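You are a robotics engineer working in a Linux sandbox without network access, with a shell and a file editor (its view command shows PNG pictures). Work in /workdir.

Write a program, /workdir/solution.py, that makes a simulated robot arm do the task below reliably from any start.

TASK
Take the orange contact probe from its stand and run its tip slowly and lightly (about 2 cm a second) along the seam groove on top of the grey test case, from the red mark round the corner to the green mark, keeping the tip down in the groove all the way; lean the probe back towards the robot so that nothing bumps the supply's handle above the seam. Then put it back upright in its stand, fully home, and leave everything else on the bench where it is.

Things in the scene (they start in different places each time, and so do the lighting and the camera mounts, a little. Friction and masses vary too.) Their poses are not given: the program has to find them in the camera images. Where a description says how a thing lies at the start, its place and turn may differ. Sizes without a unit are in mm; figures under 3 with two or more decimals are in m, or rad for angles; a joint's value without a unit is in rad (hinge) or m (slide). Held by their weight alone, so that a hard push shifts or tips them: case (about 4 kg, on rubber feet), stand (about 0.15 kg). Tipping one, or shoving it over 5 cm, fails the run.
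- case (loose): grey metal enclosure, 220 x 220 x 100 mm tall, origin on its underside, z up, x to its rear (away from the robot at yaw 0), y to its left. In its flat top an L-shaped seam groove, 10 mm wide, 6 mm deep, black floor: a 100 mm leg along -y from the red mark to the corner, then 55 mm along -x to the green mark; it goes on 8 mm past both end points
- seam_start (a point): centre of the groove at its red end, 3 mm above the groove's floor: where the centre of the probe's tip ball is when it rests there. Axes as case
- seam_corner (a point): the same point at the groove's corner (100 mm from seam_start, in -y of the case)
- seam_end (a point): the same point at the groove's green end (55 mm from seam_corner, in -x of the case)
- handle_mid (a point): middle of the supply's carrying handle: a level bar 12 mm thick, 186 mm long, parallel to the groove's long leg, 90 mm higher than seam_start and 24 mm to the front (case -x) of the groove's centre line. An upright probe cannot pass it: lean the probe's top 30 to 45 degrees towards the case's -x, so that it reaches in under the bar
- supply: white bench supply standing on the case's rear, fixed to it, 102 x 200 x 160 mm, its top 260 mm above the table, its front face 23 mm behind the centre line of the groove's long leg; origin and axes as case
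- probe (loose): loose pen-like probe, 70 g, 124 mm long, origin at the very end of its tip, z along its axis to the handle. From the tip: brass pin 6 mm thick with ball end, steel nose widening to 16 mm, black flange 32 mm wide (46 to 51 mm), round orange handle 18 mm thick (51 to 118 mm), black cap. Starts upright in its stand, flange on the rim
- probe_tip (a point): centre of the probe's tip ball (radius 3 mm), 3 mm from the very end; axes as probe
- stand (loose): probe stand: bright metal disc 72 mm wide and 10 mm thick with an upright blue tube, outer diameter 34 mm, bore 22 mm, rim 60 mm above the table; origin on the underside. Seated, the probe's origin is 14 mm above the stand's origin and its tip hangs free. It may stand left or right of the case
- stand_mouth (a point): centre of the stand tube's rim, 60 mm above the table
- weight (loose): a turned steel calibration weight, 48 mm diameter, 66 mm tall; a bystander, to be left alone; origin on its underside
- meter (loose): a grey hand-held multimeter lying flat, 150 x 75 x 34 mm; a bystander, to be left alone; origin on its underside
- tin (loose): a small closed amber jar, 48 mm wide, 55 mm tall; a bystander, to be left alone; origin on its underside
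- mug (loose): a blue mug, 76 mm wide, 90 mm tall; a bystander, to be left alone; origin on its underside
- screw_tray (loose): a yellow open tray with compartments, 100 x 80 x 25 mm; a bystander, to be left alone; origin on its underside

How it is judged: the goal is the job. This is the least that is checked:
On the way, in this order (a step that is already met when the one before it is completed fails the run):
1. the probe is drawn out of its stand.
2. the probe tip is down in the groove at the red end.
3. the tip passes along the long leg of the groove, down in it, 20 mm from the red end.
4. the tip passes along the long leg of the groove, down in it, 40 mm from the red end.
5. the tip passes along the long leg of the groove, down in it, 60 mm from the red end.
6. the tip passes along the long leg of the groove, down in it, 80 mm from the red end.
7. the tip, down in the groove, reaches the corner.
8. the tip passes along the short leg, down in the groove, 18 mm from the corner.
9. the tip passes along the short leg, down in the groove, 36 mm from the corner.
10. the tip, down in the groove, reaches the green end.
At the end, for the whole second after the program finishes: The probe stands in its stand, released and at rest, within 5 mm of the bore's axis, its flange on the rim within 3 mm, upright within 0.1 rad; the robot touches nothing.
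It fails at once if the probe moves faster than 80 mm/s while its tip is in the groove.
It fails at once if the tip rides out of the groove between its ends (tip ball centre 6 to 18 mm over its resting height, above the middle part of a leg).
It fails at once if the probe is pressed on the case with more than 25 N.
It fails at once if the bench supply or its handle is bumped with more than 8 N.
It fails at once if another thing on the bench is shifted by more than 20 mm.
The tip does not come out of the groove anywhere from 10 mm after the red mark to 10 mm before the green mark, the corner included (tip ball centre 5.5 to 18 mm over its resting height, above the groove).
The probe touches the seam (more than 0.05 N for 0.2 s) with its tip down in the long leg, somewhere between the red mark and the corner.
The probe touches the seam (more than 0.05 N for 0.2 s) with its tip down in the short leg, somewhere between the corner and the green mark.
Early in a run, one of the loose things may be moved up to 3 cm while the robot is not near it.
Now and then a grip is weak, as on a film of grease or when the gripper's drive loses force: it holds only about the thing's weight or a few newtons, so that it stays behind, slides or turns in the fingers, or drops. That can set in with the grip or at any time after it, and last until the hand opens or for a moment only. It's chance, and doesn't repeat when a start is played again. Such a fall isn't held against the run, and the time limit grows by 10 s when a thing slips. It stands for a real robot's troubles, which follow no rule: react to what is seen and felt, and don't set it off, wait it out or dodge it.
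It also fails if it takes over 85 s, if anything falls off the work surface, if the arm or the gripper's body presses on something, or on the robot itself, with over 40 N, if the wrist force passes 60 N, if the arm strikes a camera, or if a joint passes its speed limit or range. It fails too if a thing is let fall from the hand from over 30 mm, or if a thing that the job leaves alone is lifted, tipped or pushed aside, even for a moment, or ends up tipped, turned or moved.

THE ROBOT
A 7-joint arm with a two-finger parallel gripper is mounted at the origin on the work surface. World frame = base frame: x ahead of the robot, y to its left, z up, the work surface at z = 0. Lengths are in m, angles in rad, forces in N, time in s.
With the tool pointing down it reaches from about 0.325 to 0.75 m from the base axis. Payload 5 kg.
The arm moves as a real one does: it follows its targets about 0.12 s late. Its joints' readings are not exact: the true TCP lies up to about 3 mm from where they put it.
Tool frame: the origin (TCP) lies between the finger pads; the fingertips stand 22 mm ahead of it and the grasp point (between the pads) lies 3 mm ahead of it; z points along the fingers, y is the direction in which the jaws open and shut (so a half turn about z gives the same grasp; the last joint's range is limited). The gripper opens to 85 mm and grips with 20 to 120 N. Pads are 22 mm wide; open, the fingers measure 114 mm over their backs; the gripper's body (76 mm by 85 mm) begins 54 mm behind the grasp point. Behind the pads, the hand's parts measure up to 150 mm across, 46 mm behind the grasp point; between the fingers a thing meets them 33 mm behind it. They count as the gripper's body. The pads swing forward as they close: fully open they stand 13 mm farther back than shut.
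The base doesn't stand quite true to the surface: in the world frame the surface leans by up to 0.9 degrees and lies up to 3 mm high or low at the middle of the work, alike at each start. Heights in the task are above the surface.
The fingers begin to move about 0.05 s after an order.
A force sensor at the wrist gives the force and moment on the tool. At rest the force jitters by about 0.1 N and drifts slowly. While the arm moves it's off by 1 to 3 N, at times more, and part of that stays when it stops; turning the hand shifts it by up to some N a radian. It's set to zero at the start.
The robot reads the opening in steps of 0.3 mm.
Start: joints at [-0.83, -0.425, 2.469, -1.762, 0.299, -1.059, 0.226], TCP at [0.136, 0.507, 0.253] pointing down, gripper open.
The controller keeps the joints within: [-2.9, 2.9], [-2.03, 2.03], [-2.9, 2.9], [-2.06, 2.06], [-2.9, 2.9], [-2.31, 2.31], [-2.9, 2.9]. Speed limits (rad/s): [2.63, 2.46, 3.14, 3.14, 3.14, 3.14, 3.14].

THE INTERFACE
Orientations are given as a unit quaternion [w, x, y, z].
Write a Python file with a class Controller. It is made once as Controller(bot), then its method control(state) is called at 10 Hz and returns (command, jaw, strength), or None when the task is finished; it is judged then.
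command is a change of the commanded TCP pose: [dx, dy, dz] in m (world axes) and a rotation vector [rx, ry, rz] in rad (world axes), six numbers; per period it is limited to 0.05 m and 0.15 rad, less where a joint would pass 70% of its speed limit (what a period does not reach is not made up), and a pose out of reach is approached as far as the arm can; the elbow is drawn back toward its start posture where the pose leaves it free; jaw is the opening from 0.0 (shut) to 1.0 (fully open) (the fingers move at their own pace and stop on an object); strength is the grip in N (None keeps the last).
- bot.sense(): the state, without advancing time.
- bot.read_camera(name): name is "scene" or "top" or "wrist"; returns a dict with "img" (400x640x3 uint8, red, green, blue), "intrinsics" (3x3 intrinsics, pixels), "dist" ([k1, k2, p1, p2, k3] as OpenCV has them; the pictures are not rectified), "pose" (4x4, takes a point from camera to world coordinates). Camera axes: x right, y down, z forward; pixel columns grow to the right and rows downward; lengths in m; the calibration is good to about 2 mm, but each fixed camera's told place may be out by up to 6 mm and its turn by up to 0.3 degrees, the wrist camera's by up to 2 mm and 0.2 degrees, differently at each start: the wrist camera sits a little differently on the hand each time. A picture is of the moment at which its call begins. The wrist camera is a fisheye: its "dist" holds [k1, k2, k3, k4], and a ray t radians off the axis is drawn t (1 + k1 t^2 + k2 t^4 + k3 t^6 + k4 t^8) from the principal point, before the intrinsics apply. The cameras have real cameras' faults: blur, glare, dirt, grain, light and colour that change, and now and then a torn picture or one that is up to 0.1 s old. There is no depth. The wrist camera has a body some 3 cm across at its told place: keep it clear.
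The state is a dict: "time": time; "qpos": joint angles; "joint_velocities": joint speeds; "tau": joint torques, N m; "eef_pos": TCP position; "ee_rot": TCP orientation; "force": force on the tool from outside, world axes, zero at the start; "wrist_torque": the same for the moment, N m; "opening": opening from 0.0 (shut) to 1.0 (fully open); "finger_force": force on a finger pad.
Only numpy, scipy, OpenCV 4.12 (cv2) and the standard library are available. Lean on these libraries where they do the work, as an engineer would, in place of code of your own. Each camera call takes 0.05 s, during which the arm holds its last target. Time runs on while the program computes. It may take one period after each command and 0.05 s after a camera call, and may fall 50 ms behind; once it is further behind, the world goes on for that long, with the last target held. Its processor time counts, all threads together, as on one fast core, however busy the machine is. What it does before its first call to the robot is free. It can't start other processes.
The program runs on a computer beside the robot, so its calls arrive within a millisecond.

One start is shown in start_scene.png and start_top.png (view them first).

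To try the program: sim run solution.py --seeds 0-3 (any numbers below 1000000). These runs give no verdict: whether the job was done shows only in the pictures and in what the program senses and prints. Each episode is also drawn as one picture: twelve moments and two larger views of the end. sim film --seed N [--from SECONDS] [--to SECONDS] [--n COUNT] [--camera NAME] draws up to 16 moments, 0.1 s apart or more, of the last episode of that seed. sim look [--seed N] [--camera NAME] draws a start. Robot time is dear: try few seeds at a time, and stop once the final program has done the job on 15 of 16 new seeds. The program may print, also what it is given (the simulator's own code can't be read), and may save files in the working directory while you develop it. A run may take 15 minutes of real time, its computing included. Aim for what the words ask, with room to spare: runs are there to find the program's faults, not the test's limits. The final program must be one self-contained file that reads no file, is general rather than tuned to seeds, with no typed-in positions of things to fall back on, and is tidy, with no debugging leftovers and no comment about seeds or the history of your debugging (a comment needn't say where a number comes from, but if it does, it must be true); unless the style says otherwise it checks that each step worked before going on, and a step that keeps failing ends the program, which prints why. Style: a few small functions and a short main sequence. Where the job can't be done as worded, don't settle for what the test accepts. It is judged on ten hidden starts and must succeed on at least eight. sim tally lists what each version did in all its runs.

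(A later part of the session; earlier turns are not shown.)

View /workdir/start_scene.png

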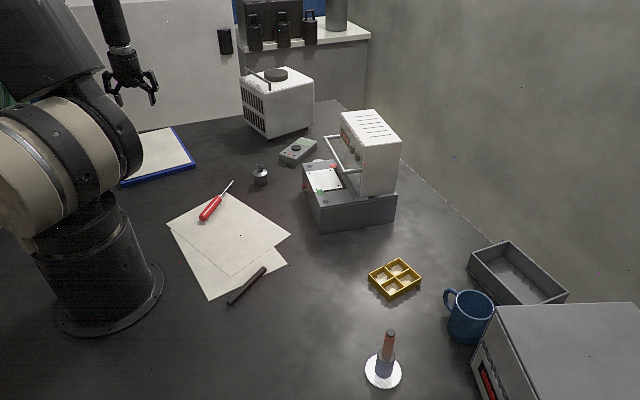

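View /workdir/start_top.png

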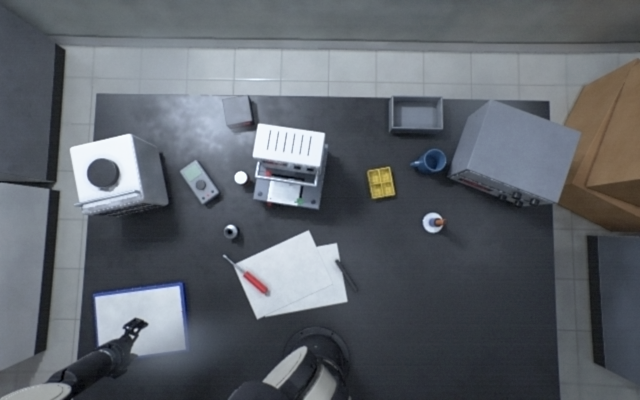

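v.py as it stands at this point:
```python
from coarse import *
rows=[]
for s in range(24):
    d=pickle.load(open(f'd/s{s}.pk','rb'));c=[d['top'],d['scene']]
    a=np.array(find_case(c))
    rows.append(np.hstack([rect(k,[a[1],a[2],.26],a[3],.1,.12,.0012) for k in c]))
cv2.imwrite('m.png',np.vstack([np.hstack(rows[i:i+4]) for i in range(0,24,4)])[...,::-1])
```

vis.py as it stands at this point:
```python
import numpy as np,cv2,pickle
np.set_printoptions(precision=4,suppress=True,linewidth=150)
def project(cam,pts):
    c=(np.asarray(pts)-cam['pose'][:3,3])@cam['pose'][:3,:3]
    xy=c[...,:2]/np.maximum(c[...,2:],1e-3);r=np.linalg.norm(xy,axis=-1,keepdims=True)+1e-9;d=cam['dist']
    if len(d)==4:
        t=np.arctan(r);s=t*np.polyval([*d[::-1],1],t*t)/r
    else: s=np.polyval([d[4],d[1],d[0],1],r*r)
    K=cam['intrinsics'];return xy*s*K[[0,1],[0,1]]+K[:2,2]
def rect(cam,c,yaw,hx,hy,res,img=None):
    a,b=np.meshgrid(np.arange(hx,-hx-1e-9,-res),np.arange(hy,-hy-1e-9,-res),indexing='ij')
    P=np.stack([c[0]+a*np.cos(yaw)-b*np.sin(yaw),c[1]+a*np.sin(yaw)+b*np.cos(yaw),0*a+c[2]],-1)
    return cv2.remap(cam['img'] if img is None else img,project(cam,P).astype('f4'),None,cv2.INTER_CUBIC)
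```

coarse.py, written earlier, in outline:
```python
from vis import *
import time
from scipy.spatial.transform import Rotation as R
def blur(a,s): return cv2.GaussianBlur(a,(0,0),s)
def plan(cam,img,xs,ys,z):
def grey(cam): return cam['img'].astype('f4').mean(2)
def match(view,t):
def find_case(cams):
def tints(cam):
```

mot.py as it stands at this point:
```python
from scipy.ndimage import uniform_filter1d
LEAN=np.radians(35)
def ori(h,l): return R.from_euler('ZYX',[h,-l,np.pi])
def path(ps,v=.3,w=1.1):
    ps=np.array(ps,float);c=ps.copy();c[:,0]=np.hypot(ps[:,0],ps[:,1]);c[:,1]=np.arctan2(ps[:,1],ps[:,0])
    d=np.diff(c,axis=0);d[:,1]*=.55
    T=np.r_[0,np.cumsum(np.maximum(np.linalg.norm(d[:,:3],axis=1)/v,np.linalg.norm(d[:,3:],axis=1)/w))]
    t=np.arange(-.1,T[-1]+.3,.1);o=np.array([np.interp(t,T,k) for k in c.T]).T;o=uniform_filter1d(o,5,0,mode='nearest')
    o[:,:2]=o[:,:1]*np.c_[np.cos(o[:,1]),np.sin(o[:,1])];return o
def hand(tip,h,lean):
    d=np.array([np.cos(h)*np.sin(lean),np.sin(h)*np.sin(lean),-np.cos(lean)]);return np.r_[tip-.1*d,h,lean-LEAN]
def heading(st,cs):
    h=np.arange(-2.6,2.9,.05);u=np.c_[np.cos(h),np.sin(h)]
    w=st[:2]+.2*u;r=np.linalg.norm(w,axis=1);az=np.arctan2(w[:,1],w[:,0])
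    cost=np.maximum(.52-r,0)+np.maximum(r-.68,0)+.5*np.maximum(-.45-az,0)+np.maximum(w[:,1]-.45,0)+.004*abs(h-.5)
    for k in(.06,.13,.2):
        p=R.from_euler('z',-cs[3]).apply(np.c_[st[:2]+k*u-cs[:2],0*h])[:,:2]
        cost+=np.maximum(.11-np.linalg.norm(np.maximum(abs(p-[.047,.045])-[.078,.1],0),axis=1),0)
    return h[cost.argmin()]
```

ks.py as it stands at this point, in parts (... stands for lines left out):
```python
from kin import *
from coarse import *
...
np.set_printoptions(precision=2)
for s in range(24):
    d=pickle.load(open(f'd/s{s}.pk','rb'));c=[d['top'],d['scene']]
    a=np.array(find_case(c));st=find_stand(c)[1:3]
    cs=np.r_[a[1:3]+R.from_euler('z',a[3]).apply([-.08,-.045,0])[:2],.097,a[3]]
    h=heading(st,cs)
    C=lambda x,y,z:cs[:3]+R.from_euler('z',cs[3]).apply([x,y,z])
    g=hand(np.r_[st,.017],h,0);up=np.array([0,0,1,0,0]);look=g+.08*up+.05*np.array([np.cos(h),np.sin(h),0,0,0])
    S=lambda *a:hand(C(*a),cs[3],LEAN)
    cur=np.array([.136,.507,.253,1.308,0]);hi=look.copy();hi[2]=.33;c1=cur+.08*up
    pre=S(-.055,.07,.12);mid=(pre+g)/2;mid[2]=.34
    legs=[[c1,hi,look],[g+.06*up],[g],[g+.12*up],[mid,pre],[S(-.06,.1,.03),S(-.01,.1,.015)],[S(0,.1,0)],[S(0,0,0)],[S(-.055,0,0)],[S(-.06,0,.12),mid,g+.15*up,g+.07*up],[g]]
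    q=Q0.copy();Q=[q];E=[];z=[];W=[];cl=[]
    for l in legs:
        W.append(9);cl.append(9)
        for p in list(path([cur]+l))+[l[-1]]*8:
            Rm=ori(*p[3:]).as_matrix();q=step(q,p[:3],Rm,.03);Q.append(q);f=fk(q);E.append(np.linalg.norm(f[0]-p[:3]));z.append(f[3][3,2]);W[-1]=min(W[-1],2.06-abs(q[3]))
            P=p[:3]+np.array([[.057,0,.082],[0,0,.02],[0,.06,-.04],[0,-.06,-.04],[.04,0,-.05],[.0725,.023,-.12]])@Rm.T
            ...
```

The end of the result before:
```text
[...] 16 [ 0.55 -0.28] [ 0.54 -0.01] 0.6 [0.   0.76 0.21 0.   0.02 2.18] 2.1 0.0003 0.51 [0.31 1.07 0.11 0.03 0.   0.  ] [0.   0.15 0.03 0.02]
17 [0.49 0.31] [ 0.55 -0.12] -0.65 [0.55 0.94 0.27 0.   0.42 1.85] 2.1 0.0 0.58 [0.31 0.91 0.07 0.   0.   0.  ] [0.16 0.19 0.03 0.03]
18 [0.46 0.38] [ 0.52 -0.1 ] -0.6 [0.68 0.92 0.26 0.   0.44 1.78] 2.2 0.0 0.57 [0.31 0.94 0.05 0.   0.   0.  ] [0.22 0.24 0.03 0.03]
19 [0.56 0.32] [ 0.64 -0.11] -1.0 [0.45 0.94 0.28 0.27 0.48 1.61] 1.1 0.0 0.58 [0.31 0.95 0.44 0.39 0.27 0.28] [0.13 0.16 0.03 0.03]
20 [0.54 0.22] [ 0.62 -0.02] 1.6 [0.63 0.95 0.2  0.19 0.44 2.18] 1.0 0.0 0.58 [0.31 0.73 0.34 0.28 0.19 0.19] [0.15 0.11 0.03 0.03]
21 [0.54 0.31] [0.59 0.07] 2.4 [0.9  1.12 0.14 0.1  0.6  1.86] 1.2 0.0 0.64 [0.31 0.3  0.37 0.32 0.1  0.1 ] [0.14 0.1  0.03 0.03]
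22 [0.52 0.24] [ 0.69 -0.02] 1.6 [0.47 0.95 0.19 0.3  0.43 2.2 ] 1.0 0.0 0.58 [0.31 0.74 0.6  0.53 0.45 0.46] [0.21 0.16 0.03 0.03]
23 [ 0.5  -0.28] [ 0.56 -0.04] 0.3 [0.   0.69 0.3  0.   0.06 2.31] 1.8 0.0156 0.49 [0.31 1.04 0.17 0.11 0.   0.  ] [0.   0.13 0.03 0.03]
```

```bash
cd /workdir; python3 - <<'E'
s=open('mot.py').read()
s=s.replace("np.maximum(.52-r,0)+np.maximum(r-.68,0)+.5*np.maximum(-.45-az,0)","np.maximum(.53-r,0)+np.maximum(r-.7,0)+np.maximum(-.24-w[:,1],0)").replace("np.maximum(.11-","np.maximum(.1-")
open('mot.py','w').write(s)
s=open('ks.py').read()
s=s.replace("legs=[[c1,hi,look]","hi[2]=.26;fr=pre.copy();fr[2]=.34;fr[3]=.5\n    legs=[([c1,fr] if st[1]<cs[1] else [])+[hi,look]").replace("+.05*np.array","+.04*np.array")
open('ks.py','w').write(s)
E
python3 ks.py
cat > ex_body.py <<'E'
exec(open('/workdir/mot.py').read())
class Controller:
    def __init__(s,bot):
        s.bot=bot;s.g=s.main();s.log=[];s.pics=[];s.jaw=.6;s.p=None;s.f=60
    def meas(s):
        e=R.from_quat(s.st['ee_rot'],scalar_first=True);m=e.as_matrix()
        return np.r_[s.st['eef_pos'],np.arctan2(m[0,1],-m[1,1]),np.arctan2(m[2,0],-m[2,2])]
    def control(s,st):
        s.st=st
        if s.p is None: s.p=s.meas()
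        s.log.append((st,s.p.copy()))
        try: p=next(s.g)
        except StopIteration:
            pickle.dump((s.log,s.pics,s.info),open('/workdir/d/ex_new.pk','wb'));return None
        c=np.r_[p[:3]-s.p[:3],(ori(*p[3:])*ori(*s.p[3:]).inv()).as_rotvec()];s.p=p
        return c,s.jaw,s.f
    def go(s,*ps):
        for p in path([s.p,*ps]): yield p
        for i in range(4): yield ps[-1]
        print(s.st['time'],(s.meas()-s.p)*1000,s.st['qpos'],s.st['force'])
        s.pics.append((s.bot.sense(),s.bot.read_camera('wrist')))
    def main(s):
        c=[s.bot.read_camera(n) for n in('top','scene')]
        a=np.array(find_case(c));st=find_stand(c)[1:3]
        cs=np.r_[a[1:3]+R.from_euler('z',a[3]).apply([-.08,-.045,0])[:2],.097,a[3]]
        h=heading(st,cs);s.info=(cs,st,h)
        C=lambda x,y,z:cs[:3]+R.from_euler('z',cs[3]).apply([x,y,z])
        g=hand(np.r_[st,.017],h,0);up=np.array([0,0,1,0,0]);look=g+.08*up+.04*np.array([np.cos(h),np.sin(h),0,0,0])
        S=lambda *a:hand(C(*a),cs[3],LEAN)
        hi=look.copy();hi[2]=.26;pre=S(-.055,.07,.12);mid=(pre+g)/2;mid[2]=.34;fr=pre.copy();fr[2]=.34;fr[3]=.5
        yield from s.go(*([s.p+.08*up,fr] if st[1]<cs[1] else []),hi,look)
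        yield from s.go(g+.06*up)
        yield from s.go(g+.12*up,mid,pre)
        yield from s.go(S(-.06,.09,.03),S(-.025,.09,.02))
        yield from s.go(S(-.055,0,.005))
E
(cat vis.py; sed '1d;/^if __name__/,$d' coarse.py; cat mot.py; sed 1d ex_body.py) > ex.py
for s in 1 18 4; do sim run ex.py --seeds $s; mv d/ex_new.pk d/ex$s.pk; done
cat > v.py <<'E'
import pickle,glob,cv2,numpy as np
cv2.imwrite('m.png',np.hstack([np.vstack([c['img'][...,::-1] for s,c in pickle.load(open(f'd/ex{k}.pk','rb'))[1]]) for k in (1,18,4)]))
E
python3 v.py
```

View /workdir/m.png

```text
0 [ 0.46 -0.27] [ 0.67 -0.1 ] 1.2 [0.37 1.14 0.25 0.1  0.69 1.97] 1.1 0.0 0.65 [0.18 0.1  0.19 0.56 0.41 0.12] [0.07 0.1  0.03 0.03]
1 [ 0.48 -0.45] [0.7  0.08] 1.55 [0.15 1.11 0.34 0.03 0.77 1.59] 1.1 0.0 0.64 [0.03 0.04 0.15 0.59 0.52 0.08] [0.06 0.38 0.03 0.03]
2 [ 0.56 -0.32] [0.66 0.02] 0.95 [0.17 0.89 0.28 0.3  0.52 1.92] 1.1 0.0 0.56 [0.31 0.79 0.6  0.55 0.35 0.35] [0.02 0.19 0.03 0.03]
3 [ 0.57 -0.42] [ 0.67 -0.03] 1.15 [0.06 0.9  0.29 0.3  0.62 1.7 ] 1.1 0.0 0.56 [0.31 0.75 0.5  0.43 0.36 0.36] [0.03 0.22 0.03 0.03]
4 [ 0.51 -0.38] [ 0.63 -0.12] 1.7 [0.31 1.02 0.32 0.   0.76 1.23] 2.4 0.0024 0.61 [0.   0.   0.06 0.35 0.23 0.  ] [0.03 0.11 0.03 0.03]
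5 [0.52 0.25] [ 0.6  -0.13] -0.6 [0.45 0.91 0.27 0.13 0.5  2.01] 1.0 0.0 0.57 [0.31 1.   0.24 0.18 0.13 0.14] [0.13 0.15 0.03 0.03]
6 [0.63 0.3 ] [ 0.59 -0.  ] 2.3 [0.75 0.99 0.18 0.04 0.59 1.73] 1.0 0.0 0.59 [0.32 0.61 0.23 0.17 0.04 0.05] [0.16 0.13 0.03 0.03]
7 [ 0.44 -0.38] [0.65 0.08] 0.8 [0.12 1.01 0.29 0.3  0.67 1.96] 0.9 0.0 0.6 [0.31 0.46 0.54 0.55 0.33 0.34] [0.03 0.34 0.03 0.03]
8 [0.42 0.42] [0.65 0.06] -0.4 [0.67 0.92 0.24 0.3  0.54 1.91] 0.9 0.0 0.57 [0.31 1.01 0.44 0.38 0.3  0.31] [0.15 0.16 0.03 0.03]
9 [0.49 0.39] [0.58 0.03] 2.85 [0.78 1.21 0.12 0.02 0.78 1.8 ] 1.2 0.0 0.66 [0.04 0.02 0.13 0.09 0.02 0.03] [0.22 0.19 0.03 0.03]
10 [ 0.52 -0.21] [ 0.65 -0.06] 1.55 [0.49 1.12 0.28 0.   0.71 1.83] 1.1 0.0006 0.64 [0.03 0.   0.08 0.46 0.3  0.01] [0.06 0.07 0.03 0.03]
11 [0.44 0.45] [ 0.58 -0.16] -0.6 [0.44 0.93 0.24 0.09 0.6  1.75] 0.8 0.0 0.57 [0.31 1.   0.23 0.17 0.09 0.09] [0.35 0.37 0.03 0.03]
12 [ 0.55 -0.32] [0.55 0.07] 0.9 [0.17 0.89 0.29 0.   0.63 1.96] 1.6 0.0 0.56 [0.26 0.8  0.23 0.18 0.   0.  ] [0.   0.22 0.03 0.02]
13 [ 0.43 -0.18] [0.66 0.05] 0.4 [0.34 1.02 0.29 0.3  0.63 2.43] 1.1 0.0 0.61 [0.31 0.52 0.56 0.51 0.33 0.33] [0.05 0.16 0.03 0.03]
14 [0.58 0.39] [ 0.6  -0.13] -1.1 [0.37 0.9  0.26 0.1  0.56 1.5 ] 1.1 0.0 0.57 [0.31 1.05 0.19 0.1  0.18 0.18] [0.2  0.24 0.03 0.02]
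15 [0.46 0.29] [ 0.62 -0.12] -0.25 [0.47 0.91 0.26 0.2  0.45 2.19] 1.0 0.0 0.57 [0.31 0.99 0.38 0.32 0.2  0.2 ] [0.21 0.21 0.03 0.03]
16 [ 0.55 -0.28] [ 0.54 -0.01] 0.65 [1.48 0.87 0.43 0.   0.06 1.86] 2.6 0.0 0.49 [0.12 0.89 0.07 0.   0.   0.  ] [0.   0.15 0.03 0.02]
17 [0.49 0.31] [ 0.55 -0.12] -0.5 [0.55 0.9  0.26 0.   0.5  1.99] 2.2 0.0 0.56 [0.31 1.02 0.07 0.   0.   0.  ] [0.19 0.21 0.03 0.03]
18 [0.46 0.38] [ 0.52 -0.1 ] -0.5 [0.68 0.89 0.25 0.   0.52 1.9 ] 2.2 0.0 0.56 [0.31 1.02 0.05 0.   0.   0.  ] [0.24 0.25 0.03 0.03]
19 [0.56 0.32] [ 0.64 -0.11] -0.9 [0.45 0.91 0.26 0.27 0.57 1.71] 1.1 0.0 0.57 [0.31 1.05 0.44 0.39 0.27 0.28] [0.15 0.17 0.03 0.03]
20 [0.54 0.22] [ 0.62 -0.02] 1.5 [0.63 0.92 0.2  0.19 0.56 2.23] 0.9 0.0 0.57 [0.31 0.82 0.34 0.28 0.19 0.19] [0.14 0.11 0.03 0.03]
21 [0.54 0.31] [0.59 0.07] 2.4 [0.9  1.12 0.14 0.1  0.6  1.86] 1.1 0.0 0.64 [0.32 0.3  0.37 0.32 0.1  0.1 ] [0.13 0.1  0.03 0.03]
22 [0.52 0.24] [ 0.69 -0.02] 1.5 [0.47 0.92 0.2  0.3  0.53 2.26] 0.9 0.0 0.57 [0.31 0.83 0.6  0.53 0.45 0.46] [0.19 0.16 0.03 0.03]
23 [ 0.5  -0.28] [ 0.56 -0.04] 0.35 [1.64 0.89 0.43 0.   0.02 1.8 ] 1.6 0.0 0.5 [0.2  0.84 0.1  0.   0.   0.  ] [0.01 0.13 0.03 0.03]
seed 1: ran (13.32 s, 0.17 s of it while the program computed)
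  peaks (forces smoothed over 0.04 s; joint_speed as a share of its limit): {'wrist_N': 0.98, 'joint_speed': 0.38}
  printed:
    5.375 [ 0.3513  0.5553  1.51   -0.7064  3.8405] [-2.5748 -0.7411  2.4332 -2.0236 -0.299  -0.5409 -1.2881] [ 0.1242  0.5055 -0.0471]
    6.425 [1.1239 1.2179 0.8652 1.4985 2.0164] [-2.6697 -0.8368  2.4309 -1.9655 -0.2298 -0.4677 -1.3919] [0.3702 0.836  0.3927]
    9.475 [ 0.3548 -1.1719  0.6485 -2.46    1.11  ] [-2.0183 -0.6645  2.2864 -1.3934  0.5035 -1.3074  0.0479] [-0.6346 -0.1291  0.153 ]
    10.825 [-0.1012  1.7849  2.3048  1.5153  3.1092] [-2.1143 -0.7795  2.4994 -1.4095  0.4916 -1.1102  0.1049] [-0.8025  0.1998  0.0297]
    11.975 [-0.1842  1.2169 -0.4571  2.379  -0.5592] [-2.243  -0.7171  2.5614 -1.5449  0.4375 -1.0129 -0.0059] [-0.6725 -0.2307  0.0334]
seed 1 drawn, picture: /workdir/pics/film_27_1.png
1 run
seed 18: ran (10.66 s, 0.11 s of it while the program computed)
  peaks (forces smoothed over 0.04 s; joint_speed as a share of its limit): {'wrist_N': 2.73, 'joint_speed': 0.38}
  printed:
    3.0083 [-0.1781  1.1194  1.366   1.5748  1.1379] [-2.2427 -1.048   2.6994 -0.8531  0.9182 -1.6268  0.9994] [ 0.3854 -0.0369  0.0588]
    4.0583 [ 0.1945 -0.1061 -0.1851 -0.1074  0.7432] [-2.1731 -0.999   2.7318 -1.0136  0.9043 -1.5124  0.9763] [0.2018 0.2851 0.0773]
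    6.7083 [ 0.1394  0.8343 -0.3329  2.2936  0.1992] [-1.9968  0.1008  2.6927 -2.0485 -0.0503 -1.1878  0.9143] [0.4535 0.3535 0.2338]
    8.0583 [ 6.178   0.9789  5.0038 -0.0351 -2.3945] [-2.2949 -0.2657  2.8911 -2.0183  0.0926 -0.8656  0.7444] [0.3392 0.0471 0.0425]
    9.3083 [ 27.4069  -2.1144  10.1235   0.4454 -29.256 ] [-2.4712 -0.2584  2.8979 -2.063   0.1063 -0.8532  0.5621] [0.6089 0.184  0.1901]
seed 18 drawn, picture: /workdir/pics/film_28_18.png
1 run
seed 4: ran (13.31 s, 0.26 s of it while the program computed)
  peaks (forces smoothed over 0.04 s; joint_speed as a share of its limit): {'wrist_N': 1.67, 'joint_speed': 0.58}
  printed:
    5.3583 [ 1.7519  1.9694  2.6217 -2.4648 13.3463] [-2.3428 -0.8543  2.2375 -2.059   0.087  -0.4417 -1.6602] [0.0732 0.5306 0.4134]
    6.4083 [0.6928 1.5904 0.138  1.0991 2.5648] [-2.4612 -0.9228  2.2885 -2.0068  0.0965 -0.3902 -1.7045] [0.4175 0.0171 0.2251]
    9.3583 [-0.0007 -0.4457  0.7913 -2.4192  2.5484] [-2.0534 -0.6389  2.0102 -1.6272  0.6043 -1.265   0.0465] [0.4319 0.6329 0.3424]
    10.7083 [0.7729 2.6598 1.8835 2.2823 4.6133] [-2.2086 -0.7059  2.3446 -1.6552  0.5778 -1.0233  0.145 ] [0.3254 0.8281 0.0346]
    11.9583 [-0.0566  1.2498 -0.4194  1.7303  0.9138] [-2.3227 -0.6027  2.4172 -1.8289  0.4987 -0.9002  0.0609] [0.3201 0.8228 0.3424]
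seed 4 drawn, picture: /workdir/pics/film_29_4.png
1 run
```

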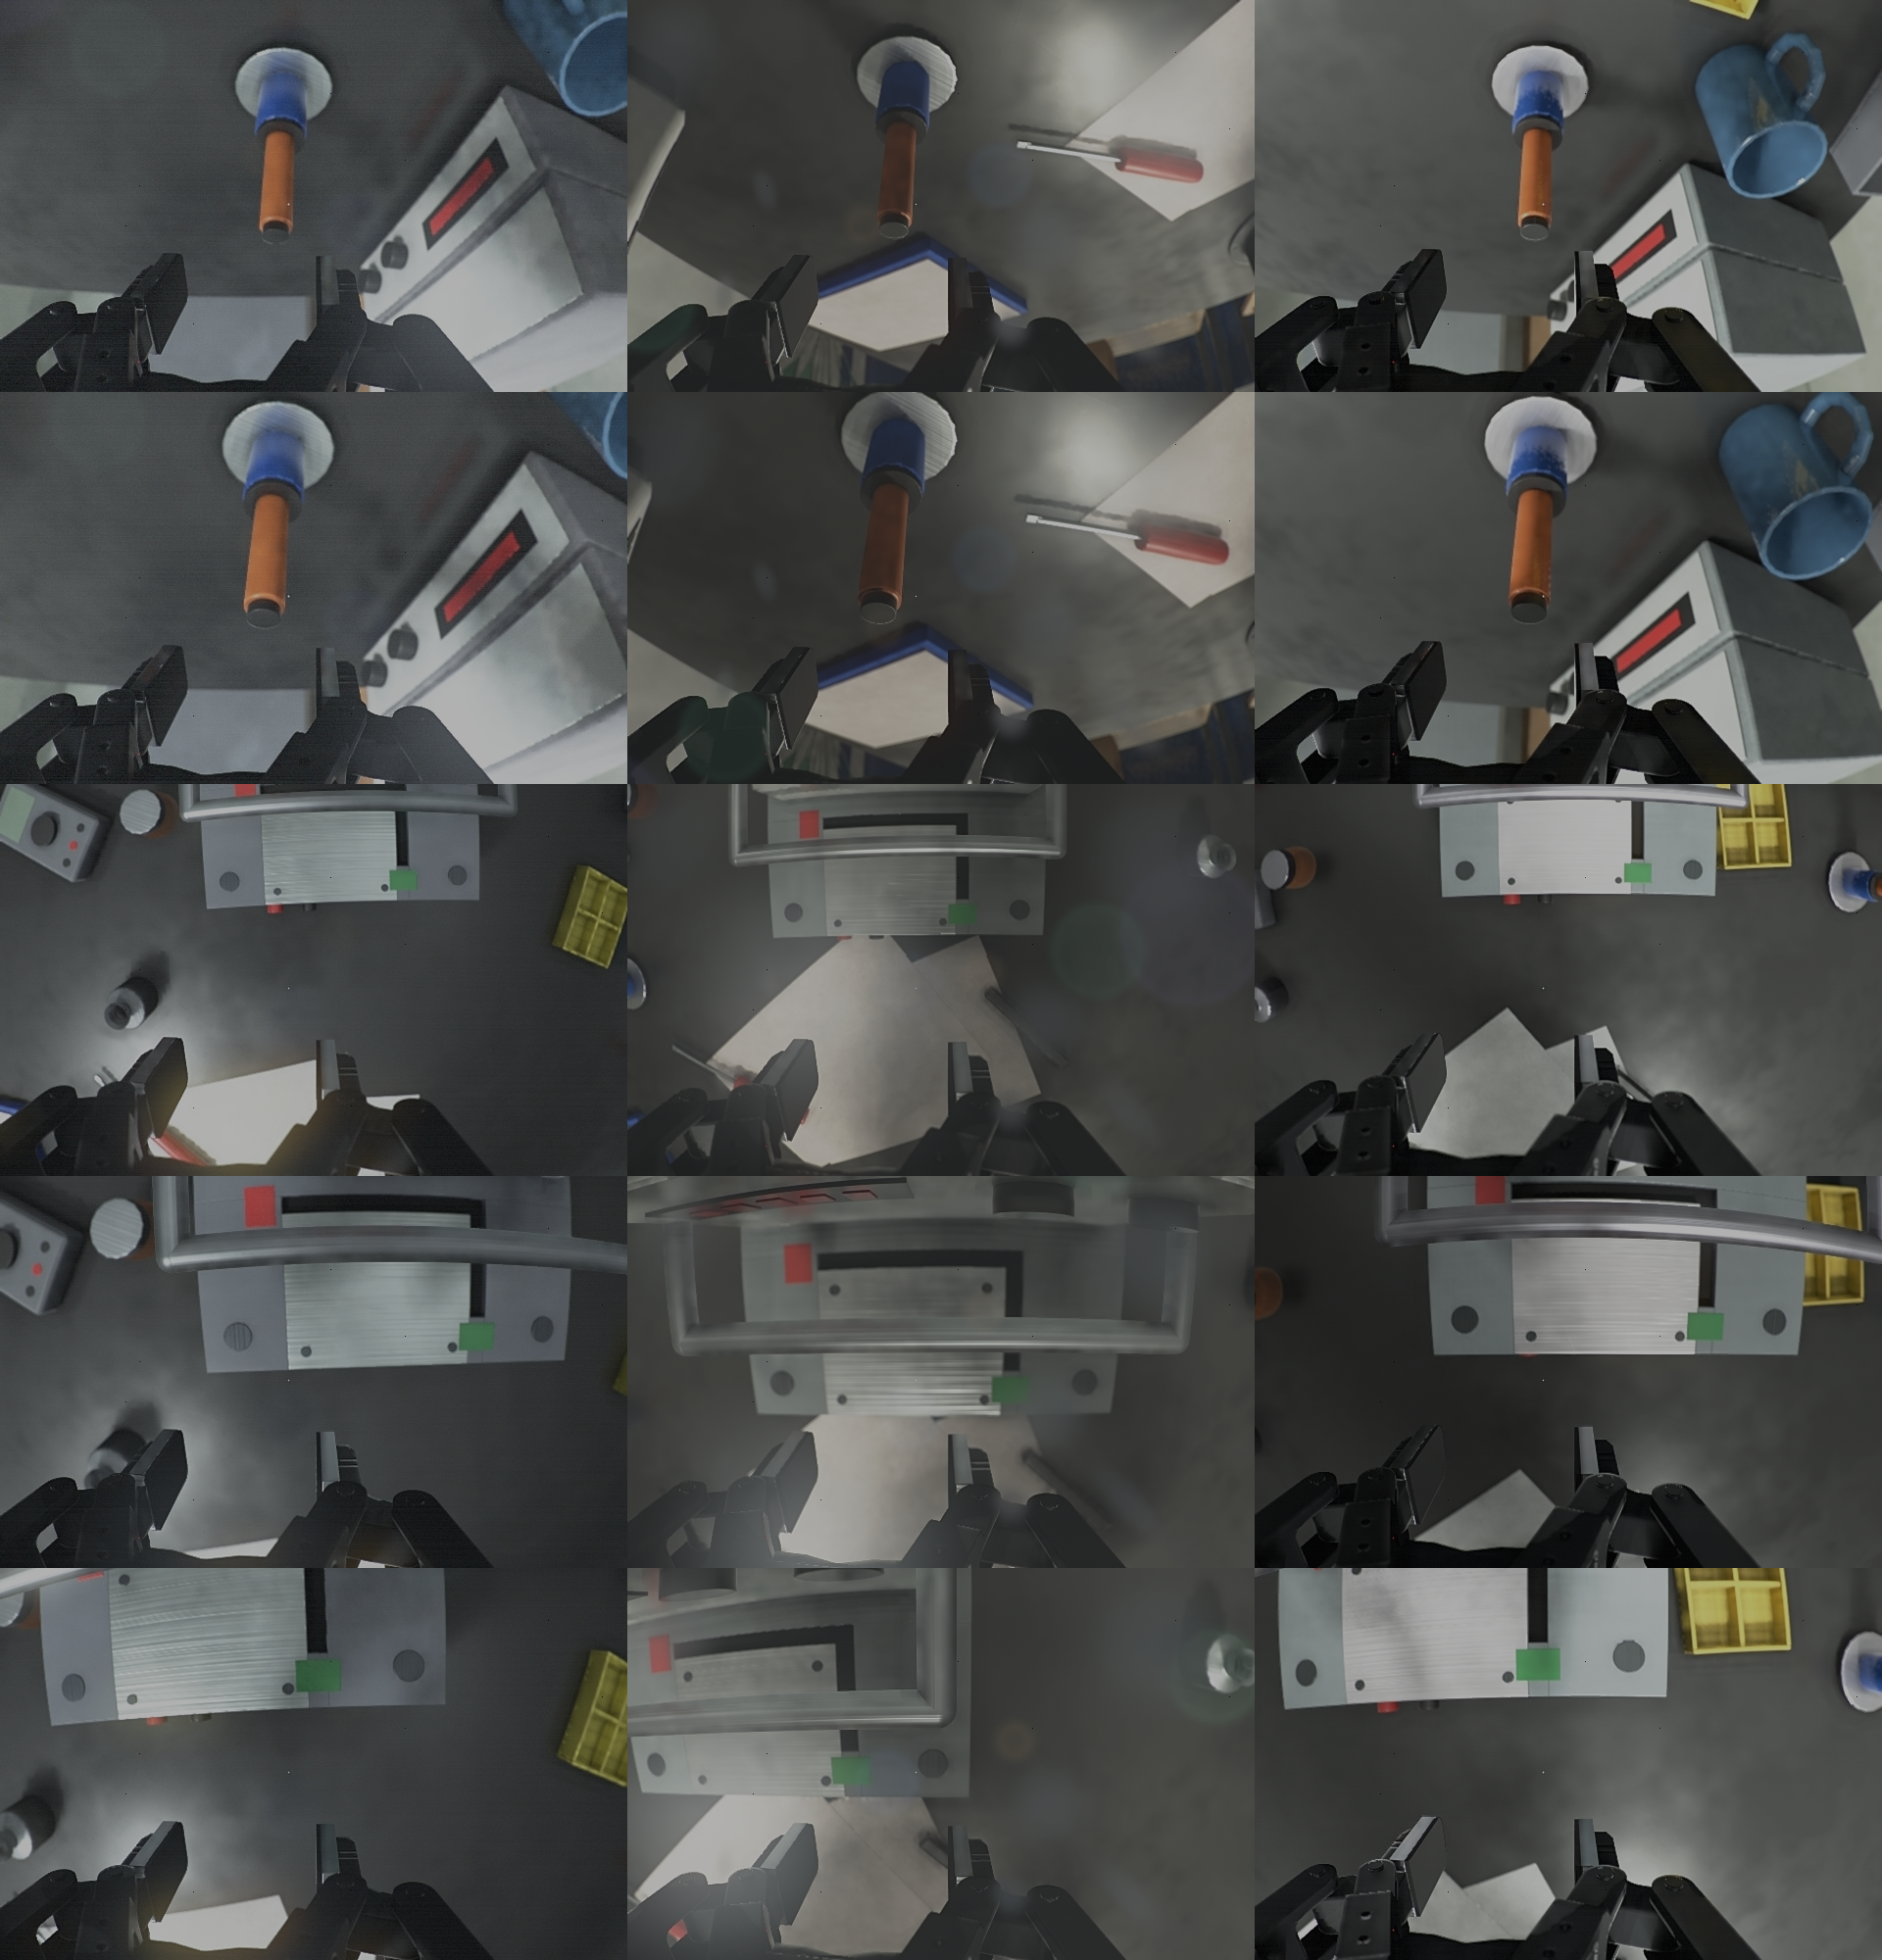

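```bash
cd /workdir; cat > v.py <<'E'
from vis import *
from scipy.spatial.transform import Rotation as R
o=[]
for k,i in((18,3),(1,3)):
    log,p,(cs,st,h)=pickle.load(open(f'd/ex{k}.pk','rb'))
    c=cs[:3]+R.from_euler('z',cs[3]).apply([-.04-(.03 if k==18 else 0),.045,.003])
    o.append(rect(p[i][1],c,cs[3],.07,.13,.0002))
    z=cv2.resize(p[1][1]['img'][:260,200:360],None,fx=2.7,fy=701/260,interpolation=2)
    o[-1]=np.hstack([o[-1],z[:701]])
cv2.imwrite('m.png',cv2.convertScaleAbs(np.vstack(o)[...,::-1],alpha=1.5))
E
python3 v.py
```

View /workdir/m.png

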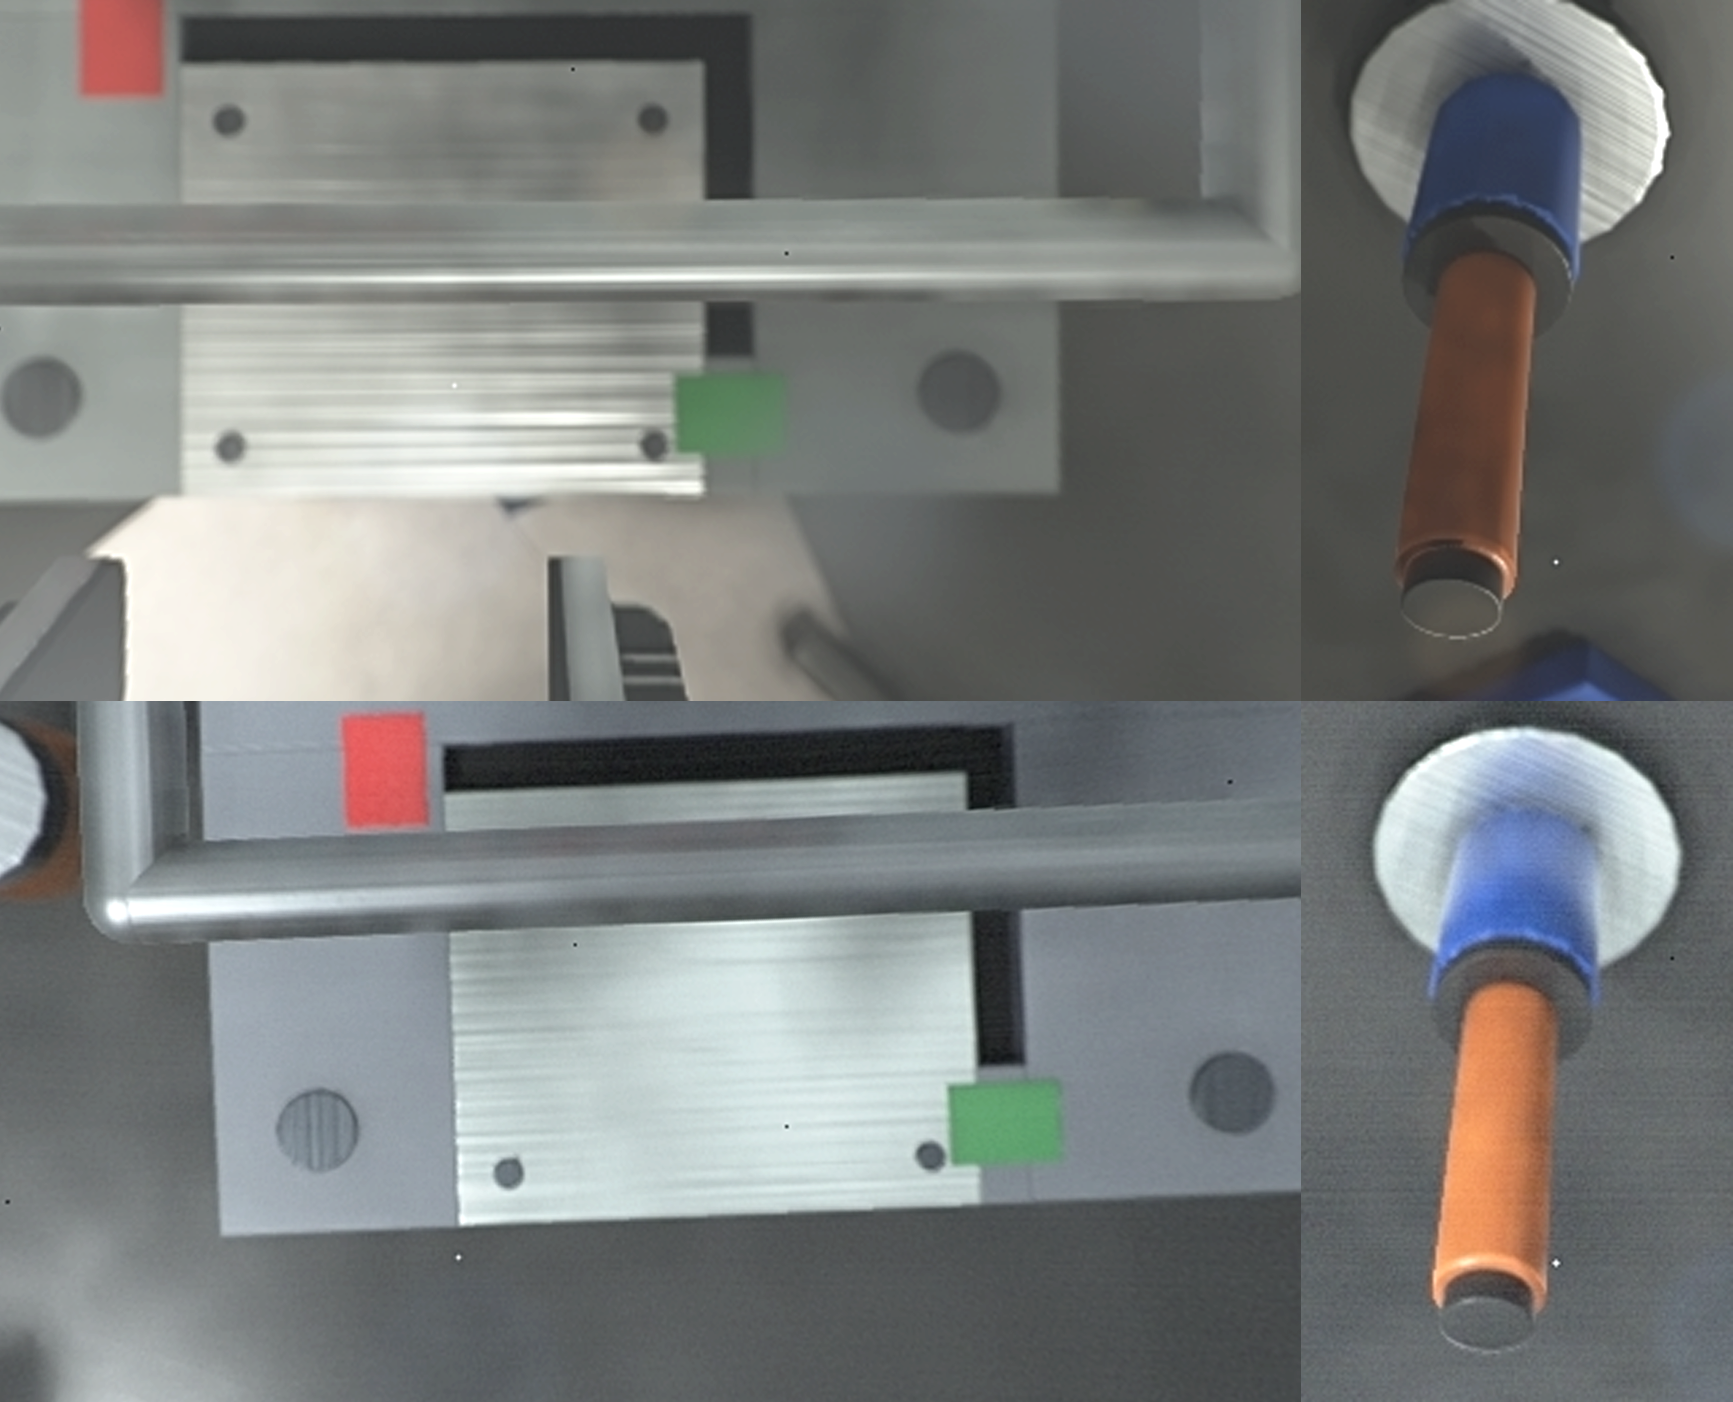

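```bash
cd /workdir; cat > fine.py <<'E'
from coarse import *
from scipy.optimize import least_squares
def polygon(*corners):
    out=[]
    for a,b in zip(corners,corners[1:]):
        a,b=np.r_[a,0.],np.r_[b,0.];L=np.linalg.norm(b-a)
        out+=[(a+(b-a)*s/L,(b-a)/L) for s in np.arange(2,L-1,3)]
    return out
def ring(x,y,z,r,n):
    return [((x+r*np.cos(a),y+r*np.sin(a),z),(-np.sin(a),np.cos(a),0)) for a in np.arange(n)*2*np.pi/n]
def box(x,y,a,b): return polygon((x-a,y-b),(x+a,y-b),(x+a,y+b),(x-a,y+b),(x-a,y-b))
CASE=np.array(polygon((5,108),(5,-5),(-63,-5),(-63,5),(-5,5),(-5,108),(5,108))+box(0,120,11,8)+box(-75,0,8,11)
  +polygon((0,155),(-90,155),(-90,-65),(0,-65))[::2]+ring(-71,-46,0,8,14)+ring(-71,136,0,8,14))/1000
def case_edges(x,eye):
    r=R.from_euler('z',x[3])*R.from_rotvec([x[4],x[5],0]);e=r.inv().apply(eye-x[:3]);p=CASE[:,0]
    cross=p[:,0]+(e[0]-p[:,0])*.087/e[2]
    return x[:3]+r.apply(p),r.apply(CASE[:,1]),abs(cross+.024)>.009
PROBE=np.array([(0,3,14,3),(14,3,43,8),(43,16,48,16),(48,9,114,9),(115,7.5,121,7.5)])/1000
STAND=np.array([(0,36,10,36),(10,17,60,17)])/1000
def hidden(pts,eye,o,ax,prof):
    out=np.zeros(len(pts),bool)
    d=eye-pts;d/=np.linalg.norm(d,axis=1,keepdims=True)
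    q=pts[:,None]+d[:,None]*np.arange(.002,.14,.002)[:,None]-o
    h=q@ax;r=np.sqrt(np.maximum((q*q).sum(-1)-h*h,0))
    for h0,r0,h1,r1 in prof: out|=((h>h0)&(h<h1)&(r<r0+(r1-r0)*(h-h0)/(h1-h0)-.0005)).any(1)
    return out
def lathe(o,ax,prof,eye):
    side=np.cross(ax,eye-o);side/=np.linalg.norm(side);front=np.cross(side,ax);P=[];T=[]
    dist=(eye-o)@front
    for h0,r0,h1,r1 in prof:
        f=np.linspace(.1,.9,int((h1-h0)/.003))[:,None];r=r0+f*(r1-r0);c=r/dist
        for s in(-1,1):
            P.append(o+ax*(h0+f*(h1-h0))+r*(s*side*np.sqrt(1-c*c)+c*front));T.append(0*f+ax*(h1-h0)+s*side*(r1-r0))
        for h,r in((h0,r0),(h1,r1)):
            if r>.007:
                a=np.linspace(0,2*np.pi,int(r*1600),endpoint=False)[:,None]
                P.append(o+ax*h+r*(np.cos(a)*side+np.sin(a)*front));T.append(np.cos(a)*front-np.sin(a)*side)
    T=np.vstack(T);return np.vstack(P),T/np.linalg.norm(T,axis=1,keepdims=True)/1000
def turned(parts,eye,cull):
    P,T=map(np.vstack,zip(*[lathe(*p,eye) for p in parts]))
    return P,T,(~np.any([hidden(P,eye,*p) for p in parts],0) if cull else None)
def seated_edges(x,eye,cull=True):
    up=np.array([x[5],x[6],1.])
    return turned([(x[:3],up,STAND),(x[:3]+.017*up+[x[3],x[4],0],up,PROBE[2:])],eye,cull)
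def fit(cam,model,x0,sigma,reaches=(10,6,3,3),draw=None):
    img=blur(cam['img'].astype('f4'),.8);eye=cam['pose'][:3,3];x=np.array(x0,float)
    for reach in reaches:
        P,T,see=model(x,eye);uv=project(cam,P);t=project(cam,P+T)-uv;t/=np.linalg.norm(t,axis=1,keepdims=True)+1e-12;n=t[:,::-1]*[1,-1]
        see=see&((uv>3)&(uv<[636,396])).all(1)
        s=np.arange(-reach-1,reach+1.1,.5)
        prof=sum(cv2.remap(img,((uv+k*t)[:,None]+s[:,None]*n[:,None]).astype('f4'),None,cv2.INTER_LINEAR,borderMode=cv2.BORDER_REPLICATE) for k in(-2,-1,0,1,2))/5
        g=np.linalg.norm(prof[:,2:]-prof[:,:-2],axis=2);s=s[1:-1]
        peak=(g[:,1:-1]>=g[:,2:])&(g[:,1:-1]>g[:,:-2])
        i=(np.sqrt(g[:,1:-1])*peak*np.exp(-.5*(s[1:-1]/reach)**2)).argmax(1)+1;k=np.arange(len(i))
        a,b,c=g[k,i-1],g[k,i],g[k,i+1];off=s[i]+.25*np.clip((a-c)/(a-2*b+c-1e-6),-1,1)
        use=see&peak[k,i-1]&(b>3);w=np.sqrt(np.minimum(b/15,1))[use];goal=(uv+off[:,None]*n)[use]
        gap=lambda y:((project(cam,(model(y,eye) if model is case_edges else model(y,eye,False))[0][use])-goal)*n[use]).sum(1)
        sc=reach/5
        r=least_squares(lambda y:np.r_[w*np.arcsinh(gap(y)/sc)*sc,(y-x0)/sigma],x,x_scale=sigma,max_nfev=6);x=r.x
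    e=abs(gap(x))
    if draw is not None:
        im=cv2.resize(cam['img'],None,fx=2,fy=2,interpolation=2)
        for p,ok in zip(project(cam,model(x,eye)[0])[use],e<1): cv2.circle(im,tuple(np.int32((p*2+.5)*8)),8,(0,255,0) if ok else(255,0,0),-1,shift=3)
        draw.append(im)
    return x,(e<1).sum()/see.sum()
def green_shift(cam,x):
    r,g,b=cv2.split(cam['img'].astype('f4'));G=(g-np.maximum(r,b))/(g+20)
    c=x[:3]+R.from_euler('z',x[3]).apply([-.075,0,0]);s=np.arange(-.07,.07,.001)
    v=plan(cam,G,c[0]+s,c[1]+s,c[2]);v=blur(v,5)-blur(v,12);i,j=np.unravel_index(v.argmax(),v.shape)
    return x+[s[i],s[j],0,0,0,0]
def stand_shift(cam,x):
    s=np.arange(-.06,.06,.002);o,b=tints(cam)
    v=sum(plan(cam,np.clip(m,0,.2),x[0]+s,x[1]+s,x[2]+z) for m,zs in((o,np.arange(.07,.13,.01)),(b,np.arange(.015,.056,.01))) for z in zs)
    v=blur(v,2);i,j=np.unravel_index(v.argmax(),v.shape);return x+np.r_[s[i],s[j],np.zeros(len(x)-2)]
if __name__=='__main__':
  D=[];E=[]
  for k in(1,18,4):
    log,p,(cs,st,h)=pickle.load(open(f'd/ex{k}.pk','rb'))
    x=np.r_[st,0,0,0,0,0];x=stand_shift(p[0][1],x);print(k,st,x)
    for i in(0,1):
        t=time.time();x,q=fit(p[i][1],seated_edges,x*[1,1,1,0,0,0,0],[.02,.02,.005,.002,.002,.01,.01],draw=D);print(x,q,time.time()-t)
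    x=green_shift(p[2][1],np.r_[cs[:2],.1,cs[3],0,0]);print(cs,x)
    for i in(2,3,4):
        t=time.time();x,q=fit(p[i][1],case_edges,x,[.02,.02,.005,.1,.005,.005],draw=E);print(x,q,time.time()-t)
  cv2.imwrite('m.png',np.vstack([np.hstack([d[:540,400:720] for d in D]),np.hstack([e[:540,200:1160] for e in E[:2]]),np.hstack([e[:540,200:1160] for e in E[3:5]])])[...,::-1])
E
python3 fine.py
```

View /workdir/m.png

```text
1 [ 0.48  -0.452] [ 0.482 -0.456  0.     0.     0.     0.     0.   ]
[ 0.4807 -0.4686 -0.0041  0.001   0.0011  0.0069  0.0117] 0.6628787878787878 0.2193465232849121
[ 0.4808 -0.4664 -0.0015  0.0005  0.      0.0048 -0.0178] 0.7022900763358778 0.15025544166564941
[0.7035 0.076  0.097  0.2   ] [0.7285 0.056  0.1    0.2    0.     0.    ]
[0.7276 0.0599 0.103  0.2426 0.0029 0.0004] 0.8368794326241135 0.036943674087524414
[0.7279 0.0586 0.1021 0.239  0.0073 0.0058] 0.8340807174887892 0.04142117500305176
[0.7262 0.0594 0.1025 0.2424 0.0084 0.0051] 0.7746478873239436 0.0382080078125
18 [0.46 0.38] [0.464 0.378 0.    0.    0.    0.    0.   ]
[ 0.456   0.3865 -0.0005  0.0037 -0.0033  0.0031 -0.0111] 0.6525096525096525 0.1730356216430664
[ 0.4578  0.3854  0.0023  0.0006 -0.0009 -0.0225  0.0063] 0.8125 0.16892290115356445
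[ 0.5237 -0.0962  0.097  -0.2   ] [ 0.5227 -0.0642  0.1    -0.2     0.      0.    ]
[ 0.5222 -0.0643  0.1026 -0.196   0.0035  0.0036] 0.8646288209606987 0.042196035385131836
[ 0.5224 -0.0655  0.1022 -0.1955  0.0068  0.0063] 0.8181818181818182 0.04336905479431152
[ 0.521  -0.0648  0.1023 -0.1964  0.0089  0.008 ] 0.8938053097345132 0.05891823768615723
4 [ 0.512 -0.384] [ 0.518 -0.382  0.     0.     0.     0.     0.   ]
[ 0.5194 -0.3963 -0.0053  0.0003  0.0041  0.0049  0.0152] 0.5807692307692308 0.16965198516845703
[ 0.5189 -0.3938 -0.0026  0.0006  0.0003  0.0061 -0.0181] 0.7519685039370079 0.26921916007995605
[ 0.6257 -0.1172  0.097  -0.2   ] [ 0.6497 -0.1292  0.1    -0.2     0.      0.    ]
[ 0.6494 -0.1281  0.101  -0.1913  0.0035  0.0004] 0.795774647887324 0.06755995750427246
[ 0.6492 -0.129   0.0995 -0.1917  0.005   0.0046] 0.7471910112359551 0.06962156295776367
[ 0.6479 -0.1281  0.1002 -0.1924  0.0075  0.0043] 0.7536231884057971 0.06536626815795898
```

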